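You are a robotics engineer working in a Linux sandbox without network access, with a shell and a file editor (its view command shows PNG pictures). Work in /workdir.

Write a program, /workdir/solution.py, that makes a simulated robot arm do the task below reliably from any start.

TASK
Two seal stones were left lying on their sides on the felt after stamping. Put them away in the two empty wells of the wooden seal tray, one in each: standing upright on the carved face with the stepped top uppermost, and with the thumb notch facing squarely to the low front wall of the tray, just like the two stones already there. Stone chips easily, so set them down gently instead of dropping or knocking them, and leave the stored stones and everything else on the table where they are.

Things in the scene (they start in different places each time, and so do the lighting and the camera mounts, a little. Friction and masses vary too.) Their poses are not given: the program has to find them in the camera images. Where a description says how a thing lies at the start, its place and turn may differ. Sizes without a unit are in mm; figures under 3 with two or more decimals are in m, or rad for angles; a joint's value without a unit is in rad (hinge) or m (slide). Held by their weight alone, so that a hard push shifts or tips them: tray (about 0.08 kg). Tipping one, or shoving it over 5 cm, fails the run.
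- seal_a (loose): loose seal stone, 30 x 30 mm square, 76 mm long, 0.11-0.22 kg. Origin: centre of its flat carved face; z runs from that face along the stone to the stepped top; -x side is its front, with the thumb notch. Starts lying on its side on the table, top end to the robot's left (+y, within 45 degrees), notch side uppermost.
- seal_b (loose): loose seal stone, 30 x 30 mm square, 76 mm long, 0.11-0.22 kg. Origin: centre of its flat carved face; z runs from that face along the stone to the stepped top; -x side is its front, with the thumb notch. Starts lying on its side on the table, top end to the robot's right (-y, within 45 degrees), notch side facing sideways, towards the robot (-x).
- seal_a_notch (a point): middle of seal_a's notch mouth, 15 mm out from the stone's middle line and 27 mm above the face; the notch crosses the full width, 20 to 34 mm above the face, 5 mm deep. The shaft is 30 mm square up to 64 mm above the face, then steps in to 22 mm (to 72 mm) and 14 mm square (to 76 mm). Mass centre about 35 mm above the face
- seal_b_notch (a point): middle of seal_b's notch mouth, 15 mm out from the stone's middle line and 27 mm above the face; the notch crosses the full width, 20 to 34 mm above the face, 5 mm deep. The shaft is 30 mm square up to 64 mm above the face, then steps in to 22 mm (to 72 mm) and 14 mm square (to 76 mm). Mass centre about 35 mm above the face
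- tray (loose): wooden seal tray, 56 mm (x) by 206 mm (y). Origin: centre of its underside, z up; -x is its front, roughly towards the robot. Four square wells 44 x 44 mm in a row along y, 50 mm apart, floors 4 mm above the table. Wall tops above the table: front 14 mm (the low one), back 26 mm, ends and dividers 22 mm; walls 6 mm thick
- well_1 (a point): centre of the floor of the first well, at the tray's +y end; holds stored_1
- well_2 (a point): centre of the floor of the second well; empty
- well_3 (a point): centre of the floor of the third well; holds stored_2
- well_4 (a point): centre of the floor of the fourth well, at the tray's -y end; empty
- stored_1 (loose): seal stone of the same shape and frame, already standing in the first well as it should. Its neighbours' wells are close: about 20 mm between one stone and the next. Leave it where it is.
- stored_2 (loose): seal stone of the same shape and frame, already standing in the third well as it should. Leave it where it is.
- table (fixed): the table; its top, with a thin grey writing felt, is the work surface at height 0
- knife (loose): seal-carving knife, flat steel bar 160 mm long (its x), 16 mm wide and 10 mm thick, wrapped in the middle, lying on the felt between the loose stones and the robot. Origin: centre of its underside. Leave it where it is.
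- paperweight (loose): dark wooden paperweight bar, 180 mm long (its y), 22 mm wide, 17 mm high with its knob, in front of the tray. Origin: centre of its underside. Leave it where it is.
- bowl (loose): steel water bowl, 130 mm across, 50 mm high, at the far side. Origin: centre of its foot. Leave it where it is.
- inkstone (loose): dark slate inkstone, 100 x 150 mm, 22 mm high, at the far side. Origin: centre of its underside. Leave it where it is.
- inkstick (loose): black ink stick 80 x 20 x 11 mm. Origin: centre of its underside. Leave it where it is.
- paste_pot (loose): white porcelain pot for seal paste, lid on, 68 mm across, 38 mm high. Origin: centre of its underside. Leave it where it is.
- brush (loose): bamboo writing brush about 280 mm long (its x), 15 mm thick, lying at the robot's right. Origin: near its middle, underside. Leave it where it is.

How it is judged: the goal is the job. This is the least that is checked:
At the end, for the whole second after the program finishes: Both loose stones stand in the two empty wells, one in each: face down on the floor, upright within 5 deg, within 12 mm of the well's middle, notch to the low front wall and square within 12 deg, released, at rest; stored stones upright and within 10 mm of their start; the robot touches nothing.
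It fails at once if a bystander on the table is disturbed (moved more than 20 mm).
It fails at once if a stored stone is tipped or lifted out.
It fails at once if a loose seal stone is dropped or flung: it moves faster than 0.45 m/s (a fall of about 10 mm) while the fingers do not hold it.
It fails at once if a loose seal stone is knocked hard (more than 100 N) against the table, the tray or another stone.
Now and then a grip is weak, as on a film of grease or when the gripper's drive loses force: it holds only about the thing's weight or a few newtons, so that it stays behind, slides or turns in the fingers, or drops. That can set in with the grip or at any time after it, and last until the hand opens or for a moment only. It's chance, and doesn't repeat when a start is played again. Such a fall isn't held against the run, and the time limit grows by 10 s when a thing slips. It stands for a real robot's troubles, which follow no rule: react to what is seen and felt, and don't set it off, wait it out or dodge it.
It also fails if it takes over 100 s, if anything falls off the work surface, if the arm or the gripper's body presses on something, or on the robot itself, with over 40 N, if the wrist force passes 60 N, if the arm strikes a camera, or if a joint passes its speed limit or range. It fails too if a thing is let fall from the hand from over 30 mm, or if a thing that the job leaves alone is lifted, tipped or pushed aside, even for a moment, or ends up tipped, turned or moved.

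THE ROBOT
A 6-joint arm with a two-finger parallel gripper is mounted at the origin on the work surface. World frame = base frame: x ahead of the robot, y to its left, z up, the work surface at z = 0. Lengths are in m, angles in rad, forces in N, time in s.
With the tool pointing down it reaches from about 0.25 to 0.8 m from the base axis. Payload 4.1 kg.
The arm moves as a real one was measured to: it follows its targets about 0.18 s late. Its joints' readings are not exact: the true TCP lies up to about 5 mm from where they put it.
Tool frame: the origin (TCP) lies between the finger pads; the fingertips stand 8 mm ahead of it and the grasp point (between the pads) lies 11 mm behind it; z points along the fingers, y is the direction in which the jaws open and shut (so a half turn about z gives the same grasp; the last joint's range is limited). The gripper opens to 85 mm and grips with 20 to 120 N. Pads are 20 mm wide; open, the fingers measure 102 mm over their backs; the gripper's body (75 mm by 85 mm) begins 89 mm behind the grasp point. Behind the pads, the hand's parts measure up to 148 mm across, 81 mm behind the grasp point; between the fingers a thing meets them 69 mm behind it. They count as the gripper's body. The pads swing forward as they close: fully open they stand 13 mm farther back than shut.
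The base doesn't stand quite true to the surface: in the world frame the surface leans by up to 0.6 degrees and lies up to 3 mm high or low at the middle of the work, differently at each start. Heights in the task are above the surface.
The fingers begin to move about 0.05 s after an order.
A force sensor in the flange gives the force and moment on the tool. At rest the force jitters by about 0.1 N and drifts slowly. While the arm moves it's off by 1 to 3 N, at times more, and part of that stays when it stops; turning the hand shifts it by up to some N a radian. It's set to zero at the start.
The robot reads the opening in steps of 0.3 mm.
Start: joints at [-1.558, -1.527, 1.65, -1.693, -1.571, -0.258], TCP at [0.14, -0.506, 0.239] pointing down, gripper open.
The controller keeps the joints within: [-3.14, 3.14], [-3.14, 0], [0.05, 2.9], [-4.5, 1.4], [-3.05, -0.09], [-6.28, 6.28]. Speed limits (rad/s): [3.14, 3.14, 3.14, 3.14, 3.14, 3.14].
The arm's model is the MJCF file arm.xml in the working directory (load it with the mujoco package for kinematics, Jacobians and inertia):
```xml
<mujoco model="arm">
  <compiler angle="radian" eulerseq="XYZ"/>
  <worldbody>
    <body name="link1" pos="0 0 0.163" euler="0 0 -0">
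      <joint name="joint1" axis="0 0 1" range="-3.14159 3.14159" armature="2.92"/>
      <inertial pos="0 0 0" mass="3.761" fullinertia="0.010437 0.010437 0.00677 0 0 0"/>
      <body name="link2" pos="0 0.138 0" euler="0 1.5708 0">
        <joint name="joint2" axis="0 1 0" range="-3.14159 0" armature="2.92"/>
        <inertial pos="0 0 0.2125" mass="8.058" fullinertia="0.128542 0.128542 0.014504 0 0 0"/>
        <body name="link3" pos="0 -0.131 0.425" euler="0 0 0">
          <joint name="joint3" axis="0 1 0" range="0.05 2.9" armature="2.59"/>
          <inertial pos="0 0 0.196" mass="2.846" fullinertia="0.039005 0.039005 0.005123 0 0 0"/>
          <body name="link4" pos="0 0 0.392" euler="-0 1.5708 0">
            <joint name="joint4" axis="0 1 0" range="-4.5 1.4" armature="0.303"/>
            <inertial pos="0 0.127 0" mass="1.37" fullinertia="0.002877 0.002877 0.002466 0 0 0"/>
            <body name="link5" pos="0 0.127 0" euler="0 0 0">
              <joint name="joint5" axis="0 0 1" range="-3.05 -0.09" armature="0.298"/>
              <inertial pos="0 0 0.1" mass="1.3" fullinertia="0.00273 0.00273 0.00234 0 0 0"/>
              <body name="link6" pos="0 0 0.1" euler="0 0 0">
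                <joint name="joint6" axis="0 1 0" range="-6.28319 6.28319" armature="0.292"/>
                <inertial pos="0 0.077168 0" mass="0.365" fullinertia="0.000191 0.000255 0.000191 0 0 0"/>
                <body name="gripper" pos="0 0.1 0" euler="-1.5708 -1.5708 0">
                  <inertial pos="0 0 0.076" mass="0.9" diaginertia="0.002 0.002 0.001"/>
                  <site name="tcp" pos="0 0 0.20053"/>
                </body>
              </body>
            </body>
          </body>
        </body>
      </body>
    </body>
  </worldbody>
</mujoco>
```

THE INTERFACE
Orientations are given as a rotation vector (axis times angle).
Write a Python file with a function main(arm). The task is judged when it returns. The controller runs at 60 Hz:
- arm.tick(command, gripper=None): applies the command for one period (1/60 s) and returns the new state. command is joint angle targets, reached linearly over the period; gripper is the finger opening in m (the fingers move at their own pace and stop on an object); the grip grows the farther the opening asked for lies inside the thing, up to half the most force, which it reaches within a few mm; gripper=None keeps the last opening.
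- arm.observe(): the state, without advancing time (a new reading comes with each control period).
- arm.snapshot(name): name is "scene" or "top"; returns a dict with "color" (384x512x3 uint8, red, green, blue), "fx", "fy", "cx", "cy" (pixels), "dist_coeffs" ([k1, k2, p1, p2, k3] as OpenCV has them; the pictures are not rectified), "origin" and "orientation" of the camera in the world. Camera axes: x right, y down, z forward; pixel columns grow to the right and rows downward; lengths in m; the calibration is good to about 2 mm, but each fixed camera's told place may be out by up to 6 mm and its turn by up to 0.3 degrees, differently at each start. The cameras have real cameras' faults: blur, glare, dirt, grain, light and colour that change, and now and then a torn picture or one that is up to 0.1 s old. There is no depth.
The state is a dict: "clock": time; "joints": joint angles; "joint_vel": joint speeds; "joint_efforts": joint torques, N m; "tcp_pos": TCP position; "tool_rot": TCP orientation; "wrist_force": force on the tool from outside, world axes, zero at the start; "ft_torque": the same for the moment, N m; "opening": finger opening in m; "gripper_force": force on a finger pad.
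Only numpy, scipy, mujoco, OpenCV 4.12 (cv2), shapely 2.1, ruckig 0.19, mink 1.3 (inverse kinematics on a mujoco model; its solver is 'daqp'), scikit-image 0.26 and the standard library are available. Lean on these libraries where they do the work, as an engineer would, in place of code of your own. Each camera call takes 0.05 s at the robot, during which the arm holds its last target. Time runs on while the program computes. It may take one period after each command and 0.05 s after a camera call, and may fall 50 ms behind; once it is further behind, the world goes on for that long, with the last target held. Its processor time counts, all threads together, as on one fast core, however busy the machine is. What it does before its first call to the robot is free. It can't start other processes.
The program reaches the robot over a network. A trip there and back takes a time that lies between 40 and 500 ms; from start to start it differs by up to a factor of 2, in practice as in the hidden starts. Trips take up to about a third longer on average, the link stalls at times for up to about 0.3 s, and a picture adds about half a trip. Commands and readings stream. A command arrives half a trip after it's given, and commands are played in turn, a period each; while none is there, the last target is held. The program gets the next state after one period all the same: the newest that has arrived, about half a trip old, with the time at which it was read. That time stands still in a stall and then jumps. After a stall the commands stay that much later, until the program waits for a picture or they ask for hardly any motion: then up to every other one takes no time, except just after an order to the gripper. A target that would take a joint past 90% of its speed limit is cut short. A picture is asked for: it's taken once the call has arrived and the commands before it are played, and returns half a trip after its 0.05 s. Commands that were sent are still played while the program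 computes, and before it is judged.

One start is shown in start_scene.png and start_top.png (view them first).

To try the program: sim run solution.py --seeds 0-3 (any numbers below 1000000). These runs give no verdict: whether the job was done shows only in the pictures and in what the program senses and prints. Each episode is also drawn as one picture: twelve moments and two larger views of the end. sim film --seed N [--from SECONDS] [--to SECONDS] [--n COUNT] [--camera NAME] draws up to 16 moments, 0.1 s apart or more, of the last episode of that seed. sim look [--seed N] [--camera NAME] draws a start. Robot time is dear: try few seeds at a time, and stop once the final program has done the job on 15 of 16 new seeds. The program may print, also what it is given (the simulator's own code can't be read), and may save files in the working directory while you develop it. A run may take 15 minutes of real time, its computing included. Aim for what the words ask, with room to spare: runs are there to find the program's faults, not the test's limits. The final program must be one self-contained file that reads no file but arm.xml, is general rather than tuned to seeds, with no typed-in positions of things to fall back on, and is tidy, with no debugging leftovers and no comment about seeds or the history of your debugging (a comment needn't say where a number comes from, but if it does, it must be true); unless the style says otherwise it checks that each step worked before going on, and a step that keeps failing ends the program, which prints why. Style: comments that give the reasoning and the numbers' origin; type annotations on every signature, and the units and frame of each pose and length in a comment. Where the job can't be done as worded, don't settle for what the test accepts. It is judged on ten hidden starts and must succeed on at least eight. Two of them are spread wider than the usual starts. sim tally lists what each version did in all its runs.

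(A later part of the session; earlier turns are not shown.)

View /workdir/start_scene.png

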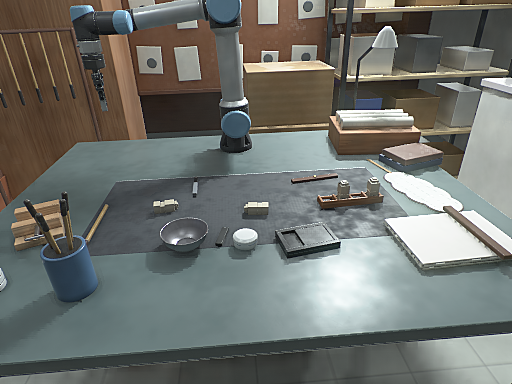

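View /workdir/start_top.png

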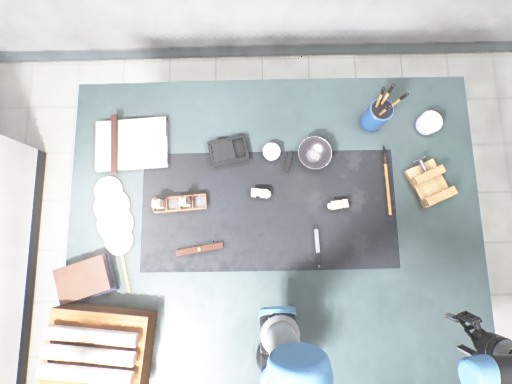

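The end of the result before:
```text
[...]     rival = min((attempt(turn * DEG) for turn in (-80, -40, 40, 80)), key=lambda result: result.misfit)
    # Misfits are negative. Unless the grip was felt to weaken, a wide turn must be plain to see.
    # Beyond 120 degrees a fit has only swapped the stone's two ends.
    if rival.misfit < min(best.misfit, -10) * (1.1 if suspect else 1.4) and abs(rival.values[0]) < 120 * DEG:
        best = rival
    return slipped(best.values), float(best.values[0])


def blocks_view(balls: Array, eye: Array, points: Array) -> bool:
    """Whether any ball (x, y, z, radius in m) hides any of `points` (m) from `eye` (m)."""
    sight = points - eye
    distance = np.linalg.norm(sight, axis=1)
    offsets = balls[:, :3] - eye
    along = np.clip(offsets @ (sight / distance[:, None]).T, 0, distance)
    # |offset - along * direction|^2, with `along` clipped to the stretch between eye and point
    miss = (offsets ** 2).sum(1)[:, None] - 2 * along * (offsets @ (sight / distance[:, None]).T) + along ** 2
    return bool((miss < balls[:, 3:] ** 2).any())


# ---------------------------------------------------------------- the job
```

```bash
cd /workdir && cat build.py ed.py && wc -l src/* && cat src/p0_head.py src/p2_robot.py
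```

```bash
cd /workdir && cat src/p3_plan.py
```

```bash
cd /workdir && cat src/p4_task.py
```

```bash
cd /workdir && cat src/p1_vision.py
```

```text
import re,glob
src=''.join(open(f).read() for f in sorted(glob.glob('src/p[0-4]*.py')))
open('dev.py','w').write(src+open('src/spy.py').read())
out=[l for l in src.split('\n') if not re.match(r'''\s*(MARK\(|print\(["'](tray|stone|find|well|grip|sunk|staged|plan|inhand|notch)["'],)''',l)]
open('solution.py','w').write('\n'.join(out))
def load(f):
    global s,fn
    fn=f; s=open(f).read()
def save(): open(fn,'w').write(s)
def rep(a,b):
    global s
    assert a in s,a
    s=s.replace(a,b)
def between(a,b,new):
    global s
    i=s.index(a); j=s.index(b,i); s=s[:i]+new+s[j:]
    9 src/inject.py
   14 src/inject2.py
  124 src/p0_head.py
  356 src/p1_vision.py
  258 src/p2_robot.py
  163 src/p3_plan.py
  600 src/p4_task.py
   23 src/spy.py
 1547 total
"""Stand two seal stones upright in the empty wells of the seal tray.

A lying stone can only be gripped from above, and the wells are too close together for a
leaning hand, so each stone is moved twice:

1. It is gripped with the hand leaning towards its top, turned a quarter turn and stood on
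   clear felt near the tray.
2. It is gripped again from straight above, by its front and back, and lowered into a well.

The pause between the two also calibrates the cameras against the arm. Their told places are
out by more than the 7 mm of play in a well, but here they see a stone whose place the arm knows.

Units are m, rad, N and s. A pose is a 4x4 matrix. There are two versions of the world frame,
a few mm apart: the *map* frame is the world as the top camera sees it, with the felt at z = 0,
and the *arm* frame is the world as the joint readings give it. The *hand* frame has the tool's
axes and its origin at the grasp point. The stone and tray frames are those of the task.
"""
from __future__ import annotations

from collections import Counter
from dataclasses import dataclass
from itertools import product
from typing import Any, Callable, Iterable, Sequence

import cv2
import mink
import mujoco
import numpy as np
import ruckig
from scipy import ndimage
from scipy.interpolate import CubicSpline
from scipy.spatial.transform import Rotation, Slerp

Array = np.ndarray
MM = 1e-3
DEG = np.pi / 180
X, Y, Z = np.eye(3)


class Failure(Exception):
    """The job cannot go on; the message says why."""


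class Setback(Exception):
    """A step did not work, but a fresh look and another try may put it right."""


# ---------------------------------------------------------------- geometry

def pose_of(position: Sequence[float] = (0, 0, 0), rotvec: Sequence[float] = (0, 0, 0)) -> Array:
    """Pose from a position (m) and a rotation vector (rad), both in the parent frame."""
    pose = np.eye(4)
    pose[:3, :3] = cv2.Rodrigues(np.asarray(rotvec, float))[0]
    pose[:3, 3] = position
    return pose


def moved(pose: Array, shift: Sequence[float], rotvec: Sequence[float] = (0, 0, 0)) -> Array:
    """`pose` turned about its own origin and shifted (m), both along its parent frame's axes."""
    result = pose_of(rotvec=rotvec) @ pose
    result[:3, 3] = pose[:3, 3] + shift
    return result


def apply(pose: Array, points: Array) -> Array:
    """Points (m) taken from the frame of `pose` into its parent frame."""
    return np.asarray(points) @ pose[:3, :3].T + pose[:3, 3]


def turn_between(a: Array, b: Array) -> float:
    """Angle (rad) of the rotation between two poses of one frame."""
    return float(np.arccos(np.clip((np.trace(a[:3, :3].T @ b[:3, :3]) - 1) / 2, -1, 1)))


def heading(direction: Array) -> float:
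    """Angle (rad) of a direction about z, from the x axis of its frame."""
    return float(np.arctan2(direction[1], direction[0]))


def boxes(*rows: Sequence[float]) -> Array:
    """Rows of (x0, x1, y0, y1, z0, z1 in mm, material) as the same rows in m."""
    return np.array(rows, float) * ([MM] * 6 + [1])


# Shapes are unions of boxes, sized from the task. Each material gets its own colours in a fit.
STONE_SKIN, WOOD, WELL_FLOOR, NEIGHBOUR, PAD, LINK = range(6)
STONE = boxes((-15, 15, -15, 15, 0, 20, STONE_SKIN), (-10, 15, -15, 15, 20, 34, STONE_SKIN),
              (-15, 15, -15, 15, 34, 64, STONE_SKIN), (-11, 11, -11, 11, 64, 72, STONE_SKIN),
              (-7, 7, -7, 7, 72, 76, STONE_SKIN))
OTHER_STONE = np.c_[STONE[:, :6], np.full(len(STONE), NEIGHBOUR)]
TRAY = boxes((-28, -22, -103, 103, 0, 14, WOOD), (22, 28, -103, 103, 0, 26, WOOD),
             *[(-28, 28, y - 3, y + 3, 0, 22, WOOD) for y in (-100, -50, 0, 50, 100)],
             (-22, 22, -97, 97, 0, 4, WELL_FLOOR))
WELLS = {n: pose_of((0, (125 - 50 * n) * MM, 4 * MM)) for n in (1, 2, 3, 4)}  # tray frame
STORED_WELLS, EMPTY_WELLS = (1, 3), (2, 4)
STONE_WIDTH = 30 * MM
STONE_MIDDLE = np.array([0, 0, 35 * MM])  # mass centre, stone frame

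Body = tuple[Array, Array]  # a pose (map frame) and the boxes (body frame) that make it up


def lying(middle: Array, direction: float, roll: int) -> Array:
    """Pose of a stone on its side, its mass centre over `middle` (m) and its top towards
    `direction` (rad). The notch is up for roll 0; each step turns it a quarter turn."""
    turn = (pose_of((middle[0], middle[1], STONE_WIDTH / 2), direction * Z)
            @ pose_of(rotvec=90 * DEG * Y) @ pose_of(rotvec=roll * 90 * DEG * Z))
    return turn @ pose_of(-STONE_MIDDLE)


def standing(place: Array, yaw: float) -> Array:
    """Pose of a stone upright on the felt at `place` (m), turned by `yaw` (rad)."""
    return pose_of((place[0], place[1], 0), yaw * Z)


def is_upright(stone: Array) -> bool:
    """Whether a stone's pose is nearer standing than lying."""
    return bool(stone[2, 2] > 0.7)


def loaded_tray(tray: Array, wells: Iterable[int]) -> list[Body]:
    """The tray at the pose `tray` (map frame) with a stone in each of `wells`."""
    return [(tray, TRAY)] + [(tray @ WELLS[n], OTHER_STONE) for n in wells]


# ---------------------------------------------------------------- the arm

PERIOD = 1 / 60
TCP_IN_HAND = pose_of((0, 0, 11 * MM))  # the grasp point lies 11 mm behind the TCP
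PAD_HALF_LENGTH, PAD_HALF_WIDTH = 19 * MM, 10 * MM
# Finger openings. The force was measured to rise by about 20 N for each mm inside a stone.
WIDE = 70 * MM  # 20 mm a side, for the summed errors of camera and arm
OPEN = 56 * MM  # 13 mm a side, where the stone's place is better known or room is short
LIGHT = 29.35 * MM  # 12 to 15 N: holds the stone, but lets it slide before it is pressed hard
FIRM = 25 * MM  # the full 60 N
JOINT_SPEED = 2.4  # rad/s, three quarters of the limit


def hand_boxes(opening: float) -> Array:
    """The hand and wrist (hand frame) at `opening` (m). The sizes are the task's; those it does
    not give, such as the links' widths, are estimates from the pictures."""
    h = opening / 2 / MM
    finger = [(-10, 10, h, h + 7, -46, 19, PAD), (-10, 10, h + 7, h + 22, -50, -24, LINK),
              (-19, 19, 10, h + 32, -89, -46, LINK)]
    mirrored = [(x0, x1, -y1, -y0, *rest) for x0, x1, y0, y1, *rest in finger]
    return boxes(*finger, *mirrored, (-30, 30, -30, 30, -89, -69, LINK),
                 (-38, 38, -43, 43, -190, -89, LINK), (-45, 45, -45, 45, -340, -190, LINK))


def hand_pose(position: Array, along: Array, jaws: Array) -> Array:
    """Pose of the hand at `position` (m), its fingers pointing `along`, its jaws moving along `jaws`."""
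    pose = pose_of(position)
    pose[:3, :3] = np.c_[np.cross(jaws, along), jaws, along]
    return pose


def flipped(hand: Array) -> Array:
    """The same grasp with the fingers swapped."""
    return hand @ pose_of(rotvec=np.pi * Z)


def sweep(start: Array, end: Array, bend: Array | None = None, count: int = 9) -> list[Array]:
    """Poses from `start` to `end`, turning evenly, on a line whose middle is pushed by `bend` (m)."""
    shares = np.linspace(0, 1, count)
    poses = np.tile(np.eye(4), (count, 1, 1))
    poses[:, :3, :3] = Slerp([0, 1], Rotation.from_matrix([start[:3, :3], end[:3, :3]]))(shares).as_matrix()
    poses[:, :3, 3] = start[:3, 3] + np.outer(shares, end[:3, 3] - start[:3, 3])
    if bend is not None:
        poses[:, :3, 3] += np.outer(4 * shares * (1 - shares), bend)
    return list(poses)


class Kinematics:
    """The arm's model."""

    def __init__(self) -> None:
        self.model = mujoco.MjModel.from_xml_path("arm.xml")
        self.configuration = mink.Configuration(self.model)
        self.task = mink.FrameTask("tcp", "site", position_cost=1.0, orientation_cost=0.3)
        self.limits = [mink.ConfigurationLimit(self.model)]

    def hand(self, joints: Array) -> Array:
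        """Pose of the hand (arm frame) at `joints` (rad)."""
        self.configuration.update(joints)
        tcp = self.configuration.get_transform_frame_to_world("tcp", "site")
        return tcp.as_matrix() @ np.linalg.inv(TCP_IN_HAND)

    def follow(self, joints: Array, path: Sequence[Array], spare: float = 0.02) -> Array | None:
        """Joint angles (rad) along the hand poses `path` (arm frame), starting near `joints`;
        None if the arm cannot follow it. A plan keeps `spare` (m) in hand for later corrections."""
        self.configuration.update(joints)
        result = []
        for hand in path:
            self.task.set_target(mink.SE3.from_matrix(hand @ TCP_IN_HAND))
            for _ in range(20):
                step = mink.solve_ik(self.configuration, [self.task], 1.0, "daqp", 1e-7, limits=self.limits)
                size = np.abs(step).max()
                self.configuration.integrate_inplace(step, min(1.0, 0.5 / (size + 1e-12)))
                if size < 3e-3:  # Newton's next step would be about the square of this
                    break
            joints = self.configuration.q
            room = np.minimum(joints - self.model.jnt_range[:, 0], self.model.jnt_range[:, 1] - joints)
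            if (np.abs(self.task.compute_error(self.configuration)).max() > 1e-4
                    or room.min() < 0.05 + 6 * spare or self.own_gap(joints) < 0.02 + spare):
                return None
            result.append(joints)
        return np.array(result)

    def balls(self, joints: Array) -> Array:
        """Balls (x, y, z, radius in m, arm frame) that fill the arm at `joints` (rad): ten each for
        base, upper arm, forearm, two wrist links and the gripper's body, of estimated thickness."""
        self.configuration.update(joints)
        data = self.configuration.data
        origin, axes = data.xpos, data.xmat.reshape(-1, 3, 3)
        tcp, along = data.site_xpos[0], axes[7][:, 2]
        tubes = [(origin[0], origin[1], 0.08), (origin[2], origin[2] + 0.425 * axes[2][:, 2], 0.07),
                 (origin[3], origin[4], 0.065),
                 (origin[4], origin[5] + 0.02 * axes[5][:, 1], 0.06), (origin[5], origin[6], 0.06),
                 (origin[6], tcp - 0.14 * along, 0.05)]
        shares = np.linspace(0, 1, 10)[:, None]
        return np.vstack([np.c_[a + shares * (b - a), np.full(10, radius)] for a, b, radius in tubes])

    def own_gap(self, joints: Array) -> float:
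        """Least gap (m) at `joints` (rad) from the wrist and hand to the base and the upper arm,
        or from the wrist to a level 60 mm up, which the least gap allowed makes a stone's height."""
        balls = self.balls(joints)
        near, far = balls[:20, None], balls[30:]
        gaps = np.linalg.norm(near[..., :3] - far[:, :3], axis=2) - near[..., 3] - far[:, 3]
        return min(gaps.min(), (far[:20, 2] - far[:20, 3]).min() - 60 * MM)


class Robot:
    """Motion and touch. All poses here are of the hand, in the arm frame."""

    def __init__(self, arm: Any, kinematics: Kinematics) -> None:
        self.arm, self.kinematics = arm, kinematics
        self.state = arm.observe()
        self.joints = np.array(self.state["joints"])  # rad, as commanded
        self.hand = self.measured()  # as commanded
        self.opening = OPEN  # m, as commanded
        self.last_touch = self.hand  # as read when the pads last bore on something
        self.gripped_at = 0.0  # m, the opening read when the present grip was made
        self.grip_weakened = False  # whether that grip has since lost force or shifted

    def measured(self) -> Array:
        """The hand's pose by the latest reading."""
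        return pose_of(self.state["tcp_pos"], self.state["tool_rot"]) @ np.linalg.inv(TCP_IN_HAND)

    def tick(self) -> None:
        """Send the present targets for one period."""
        self.state = self.arm.tick(self.joints, self.opening)
        if self.state["gripper_force"] > 3:
            self.last_touch = self.measured()
        # A stone that slides towards the fingertips bends them further, which shows in the opening.
        if self.opening == FIRM and (self.state["gripper_force"] < 45
                                     or abs(self.state["opening"] - self.gripped_at) > 0.5 * MM):
            self.grip_weakened = True

    def wait(self, seconds: float) -> Array:
        """Hold still; returns the mean wrist force (N, arm frame) of that time."""
        forces = []
        for _ in range(round(seconds / PERIOD)):
            self.tick()
            forces.append(self.state["wrist_force"])
        return np.mean(forces, axis=0)

    def wait_until(self, done: Callable[[], bool], seconds: float) -> bool:
        """Hold still until `done`, for at most `seconds`; returns whether it came true."""
        for _ in range(round(seconds / PERIOD)):
            if done():
                return True
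            self.tick()
        return done()

    def settle(self, tolerance: float = 0.7 * MM) -> None:
        """Wait until the lagging arm is within `tolerance` (m) of its target."""
        def arrived() -> bool:
            """Turns are counted by what they do 50 mm from the grasp point."""
            now = self.measured()
            return np.linalg.norm(now[:3, 3] - self.hand[:3, 3]) + 0.05 * turn_between(now, self.hand) < tolerance

        if not self.wait_until(arrived, 2.5):
            raise Failure("the arm does not reach its target")

    def solve(self, path: Sequence[Array]) -> Array:
        """Joint angles (rad) along `path`."""
        joints = self.kinematics.follow(self.joints, path, 0.0)
        if joints is None:
            raise Failure("the hand's path is out of the arm's reach")
        return joints

    def move(self, path: Sequence[Array], speed: float, turn_rate: float = 2.0,
             stop_if: Callable[[], bool] | None = None) -> None:
        """Run along `path` at up to `speed` (m/s) and `turn_rate` (rad/s), from rest to rest,
        braking on the path as soon as `stop_if` comes true."""
        joints = self.solve(path)
        # The path is measured in seconds at full speed, and ruckig ramps up to that and down again.
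        spans = [max(np.linalg.norm(b[:3, 3] - a[:3, 3]) / speed, turn_between(a, b) / turn_rate,
                     np.abs(change).max() / JOINT_SPEED, 1e-4)
                 for a, b, change in zip(path, path[1:], np.diff(joints, axis=0))]
        curve = CubicSpline(np.r_[0, np.cumsum(spans)], joints)
        timer, order, step = ruckig.Ruckig(1, PERIOD), ruckig.InputParameter(1), ruckig.OutputParameter(1)
        order.target_position = [sum(spans)]
        order.max_velocity, order.max_acceleration, order.max_jerk = [1.0], [4.0], [40.0]
        running = True
        while running:
            running = timer.update(order, step) == ruckig.Result.Working
            step.pass_to_input(order)
            self.joints = curve(np.clip(step.new_position[0], 0, sum(spans)))
            self.tick()
            if stop_if is not None and stop_if():
                order.control_interface = ruckig.ControlInterface.Velocity
        self.hand = self.kinematics.hand(self.joints)

    def move_to(self, hand: Array, speed: float, stop_if: Callable[[], bool] | None = None) -> None:
        """Go straight to the pose `hand` at up to `speed` (m/s), unless `stop_if` comes true."""
        self.move(sweep(self.hand, hand, count=5), speed, stop_if=stop_if)

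    def rise(self, height: float, speed: float = 0.3) -> None:
        """Go straight up by `height` (m)."""
        self.move_to(moved(self.hand, height * Z), speed)

    def touch_down(self, depth: float, slow_from: float) -> float | None:
        """Sink with a light grip until the stone is borne from below; returns how far (m) down
        that was, or None if it was not within `depth` (m). The pace halves at `slow_from` (m)."""
        self.set_opening(LIGHT, 0.03)
        self.wait_until(lambda: self.state["gripper_force"] < 25, 0.7)
        baseline = self.wait(0.1)[2]
        start = self.hand[2, 3]
        # A hand that leans far over may not get all the way down for its own wrist.
        while depth > 4 * MM and self.kinematics.follow(self.joints, [moved(self.hand, -depth * Z)], 0.0) is None:
            depth -= 3 * MM
        depths = np.linspace(0, depth, 4)
        curve = CubicSpline(depths, self.solve([moved(self.hand, -d * Z) for d in depths]))
        sunk = 0.0
        for _ in range(round((depth / (3 * MM) + 3) / PERIOD)):
            reached = start - self.measured()[2, 3]
            # Slow motion was seen to put the reading off by up to 1.4 N.
            touching = self.state["wrist_force"][2] - baseline > 3.5
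            if touching:
                # The target has run ahead by the delay; taking that back takes the load off.
                sunk = min(sunk, reached + 0.3 * MM)
            else:
                # The target never leads the reading by more than 0.45 s of travel, about the usual
                # delay, so a stalled link cannot drive the stone far into whatever it meets.
                speed = 13 * MM if sunk < slow_from else 7 * MM
                sunk = min(sunk + speed * PERIOD, depth, max(sunk, reached + 0.45 * speed))
            self.joints = curve(sunk)
            if touching:
                # In a true contact the commands under way raise the force further, to 10 N or more.
                loads = [self.wait(3 * PERIOD)[2] - baseline for _ in range(5)]
                touching = max(loads) > 6 or min(loads) > 3
            if touching or reached > depth - 0.3 * MM:
                self.hand = self.kinematics.hand(self.joints)
                return reached if touching else None
            self.tick()
        raise Failure("the arm does not sink as it is told")

    def set_opening(self, opening: float, rate: float) -> None:
        """Ramp the fingers' target to `opening` (m) at `rate` (m/s)."""
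        count = max(1, round(abs(opening - self.opening) / rate / PERIOD))
        for self.opening in np.linspace(self.opening, opening, count + 1)[1:]:
            self.tick()

    def close(self) -> bool:
        """Grip firmly; returns whether the fingers bear on something as wide as a stone."""
        self.set_opening(FIRM, 0.07)
        self.wait_until(lambda: self.state["gripper_force"] > 50, 0.9)
        self.wait(0.12)
        self.gripped_at, self.grip_weakened = self.state["opening"], False
        return self.state["gripper_force"] > 45 and self.gripped_at < STONE_WIDTH

    def release(self, opening: float) -> None:
        """Open the fingers to `opening` (m), and wait until they are clear of the stone."""
        self.set_opening(opening, 0.08)
        if not self.wait_until(lambda: self.state["opening"] > opening - 8 * MM, 1.5):
            raise Failure("the gripper does not open")

    def lost_stone(self) -> bool:
        """Whether firmly closed fingers have nothing between them."""
        return self.state["gripper_force"] < 10 and self.state["opening"] < FIRM + 1 * MM
```

```text
# ---------------------------------------------------------------- planning (map frame)

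CARRY_HEIGHT = 29 * MM  # of a stone's lowest point: over the 22 mm dividers, yet a short fall
TRAVEL_HEIGHT = 0.14  # m, of the empty grasp point: the fingertips pass 40 mm over a stored stone
TRAVEL_SPEED, CARRY_SPEED = 0.6, 0.22  # m/s; a stone that slips out this slowly stays near
TIP_CLEARANCE = 9 * MM  # the felt's height is off by up to 3 mm, its lean and the arm add more
UPRIGHT_GRIP = 53 * MM  # above the face: the pads cover the shaft from the notch to the step


def skin(shape: Array) -> Array:
    """Points (m, the shape's frame) about 12 mm apart on the boxes, or 30 mm on large ones."""
    points = []
    for box in shape:
        spans = box[:6].reshape(3, 2)
        pitch = 30 * MM if np.ptp(spans, axis=1).min() > 50 * MM else 12 * MM
        grid = np.array(list(product(*[np.linspace(a, b, int((b - a) / pitch) + 2) for a, b in spans])))
        points.append(grid[np.isclose(grid[:, :, None], spans).any(axis=(1, 2))])
    return np.vstack(points)


STONE_POINTS = skin(boxes((-15, 15, -15, 15, 0, 76, STONE_SKIN)))
HAND_POINTS = {opening: skin(hand_boxes(opening)) for opening in (WIDE, OPEN, STONE_WIDTH)}


@dataclass
class Solid:
    """An obstacle: a rounded rectangle in plan, standing on the table."""

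    pose: Array  # map frame
    half: tuple[float, float]  # m, half sizes of the rectangle
    radius: float  # m, added all round
    height: float  # m

    def gaps(self, points: Array) -> Array:
        """Distance (m) of each point (m, map frame) from the obstacle."""
        local = (points[..., :2] - self.pose[:2, 3]) @ self.pose[:2, :2]
        aside = np.maximum(np.abs(local) - self.half, 0)
        return np.hypot(np.maximum(np.hypot(aside[..., 0], aside[..., 1]) - self.radius, 0),
                        np.maximum(points[..., 2] - self.height, 0))


def stone_solid(stone: Array) -> Solid:
    """The obstacle that a resting stone (pose in the map frame) makes."""
    if is_upright(stone):
        return Solid(stone, (15 * MM, 15 * MM), 0, stone[2, 3] + 76 * MM)
    return Solid(standing(apply(stone, 38 * MM * Z), heading(stone[:, 2])), (38 * MM, 15 * MM), 0, STONE_WIDTH)


def clearance(solids: Sequence[Solid], poses: Sequence[Array], points: Array) -> float:
    """Least gap (m) to the solids of `points` (m) carried through `poses` (map frame)."""
    cloud = np.vstack([apply(pose, points) for pose in poses])
    cloud = cloud[cloud[:, 2] < 0.12]  # nothing on the table is taller than 80 mm
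    return min(float(solid.gaps(cloud).min(initial=0.04)) for solid in solids)


def lookup(grid: Array, points: Array) -> Array:
    """Values of a plan grid under points (m, map frame)."""
    cells = np.clip(np.rint((points[..., :2] - GRID_ORIGIN) / CELL), 0, np.array(grid.shape) - 1).astype(int)
    return grid[cells[..., 0], cells[..., 1]]


def grasp_lying(stone: Array, lean: float) -> Array:
    """Hand pose (map frame) on a lying stone, leaning by `lean` (rad) towards its top."""
    axis = stone[:3, 2]
    # Only the front half of a pad meets the stone. Its middle, 9 mm beyond the grasp point,
    # goes 43 mm from the face: near the mass centre, and just clear of the notch.
    place = apply(stone, (43 * MM + 9 * MM * np.sin(lean)) * Z)
    hand = hand_pose(place, -np.cos(lean) * Z - np.sin(lean) * axis, np.cross(Z, axis))
    return moved(hand, (TIP_CLEARANCE - tip_height(hand)) * Z)


def grasp_upright(stone: Array) -> Array:
    """Hand pose (map frame) straight above a standing stone, on its front and back. In a well
    the fingers then miss the neighbours, which stand at its sides."""
    return hand_pose(apply(stone, UPRIGHT_GRIP * Z), -Z, stone[:3, 0])


def grasp_low(stone: Array, jaws: Array) -> Array:
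    """Hand pose straight above a standing stone, in the frame of its pose `stone`, with the jaws
    along `jaws`. The fingertips are 17 mm above the felt, where a push slides it without tipping."""
    return hand_pose(stone[:3, 3] + 36 * MM * Z, -Z, jaws)


def hovering(hand: Array, held: Array, height: float) -> Array:
    """`hand` raised or lowered so that the stone it holds (`held`, hand frame) is `height` (m)
    clear of the felt."""
    return moved(hand, (height - apply(hand @ held, STONE_POINTS)[:, 2].min()) * Z)


def tip_height(hand: Array) -> float:
    """Height (m) of the lowest corner of the pads, in the frame of the pose `hand`."""
    return hand[2, 3] - PAD_HALF_LENGTH * abs(hand[2, 2]) - PAD_HALF_WIDTH * abs(hand[2, 0])


def plan_carry(solids: Sequence[Solid], elbow_room: Array, start: Array, end: Array, held: Array,
               margin: float, reachable: Callable[[list[Array]], bool]) -> list[Array] | None:
    """Hand poses (map frame) that carry a stone from above the hand pose `start` to above `end`.

    `held` is the stone's pose in the hand frame, `margin` (m) the least gap to a solid, and
    `reachable` tells whether the arm can follow a way. The way is kept low and over bare felt
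    (`elbow_room`, m), where a slip does the least harm."""
    stone_points = apply(held, STONE_POINTS)
    across = np.cross(Z, end[:3, 3] - start[:3, 3])
    across /= np.linalg.norm(across) + 1e-9
    options = []
    for bend in (0, 0.03, -0.03, 0.06, -0.06, 0.1, -0.1, 0.15, -0.15):
        path = sweep(start, end, bend * across, 17)
        places = np.array([hand[:3, 3] for hand in path])
        lengths = np.linalg.norm(np.diff(places[:, :2], axis=0), axis=1)
        exposed = np.clip(1 - lookup(elbow_room, places[1:]) / 0.06, 0, 1)
        options += [(lengths @ (1 + 2 * exposed) + 12 * height, bend, height, path)
                    for height in (CARRY_HEIGHT, 0.05, 0.07, 0.1)]
    points = np.vstack([HAND_POINTS[STONE_WIDTH], stone_points])
    out_of_reach = set()
    for _, bend, height, path in sorted(options, key=lambda option: option[0]):
        if bend in out_of_reach:  # a few cm of height would not change that
            continue
        path = [hovering(hand, held, height) for hand in path]
        if clearance(solids, path[1:-1], points) >= margin:
            if reachable(path):
                return path
            out_of_reach.add(bend)
    return None


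def fit_in_hand(scene: View, hand: Array, held: Array, suspect: bool) -> tuple[Array, float]:
    """The pose (hand frame) in which a stone's silhouette shows it to be held, and by how much
    (rad) it has turned from `held`. Between flat pads it can only slide, and turn about the jaw
    axis. `hand` is in the map frame; `suspect` says that the grip was felt to weaken."""
    fingers = hand_boxes(STONE_WIDTH)[[0, 3]]
    pivot = pose_of((0, 0, 9 * MM))  # the middle of the part of the pads that grips

    def slipped(v: Array) -> Array:
        """`held` turned by v[0] (rad) and slid by v[1:] (m)."""
        return pivot @ pose_of((v[1], 0, v[2]), v[0] * Y) @ np.linalg.inv(pivot) @ held

    def attempt(turn: float) -> Fit:
        """A fit that starts from `turn` (rad)."""
        return fit([scene], lambda v: [(hand @ slipped(v), STONE), (hand, fingers)], (6 * DEG, 2 * MM, 2 * MM),
                   (1.0, 5 * MM, 5 * MM), 5 * MM, blurs=(3, 2, 1.5, 1, 1), start=np.array([turn, 0, 0]), margin=8)

    best = attempt(0)
    # A fit only finds turns near its start, so wider ones need starts of their own.
    rival = min((attempt(turn * DEG) for turn in (-80, -40, 40, 80)), key=lambda result: result.misfit)
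    print("inhand", suspect, round(best.values[0] / DEG), round(best.misfit), round(rival.values[0] / DEG), round(rival.misfit), best.values[1:] / MM, best.explained)
    # Misfits are negative. Unless the grip was felt to weaken, a wide turn must be plain to see.
    # Beyond 120 degrees a fit has only swapped the stone's two ends.
    if rival.misfit < min(best.misfit, -10) * (1.1 if suspect else 1.4) and abs(rival.values[0]) < 120 * DEG:
        best = rival
    return slipped(best.values), float(best.values[0])


def blocks_view(balls: Array, eye: Array, points: Array) -> bool:
    """Whether any ball (x, y, z, radius in m) hides any of `points` (m) from `eye` (m)."""
    sight = points - eye
    distance = np.linalg.norm(sight, axis=1)
    offsets = balls[:, :3] - eye
    along = np.clip(offsets @ (sight / distance[:, None]).T, 0, distance)
    # |offset - along * direction|^2, with `along` clipped to the stretch between eye and point
    miss = (offsets ** 2).sum(1)[:, None] - 2 * along * (offsets @ (sight / distance[:, None]).T) + along ** 2
    return bool((miss < balls[:, 3:] ** 2).any())
```

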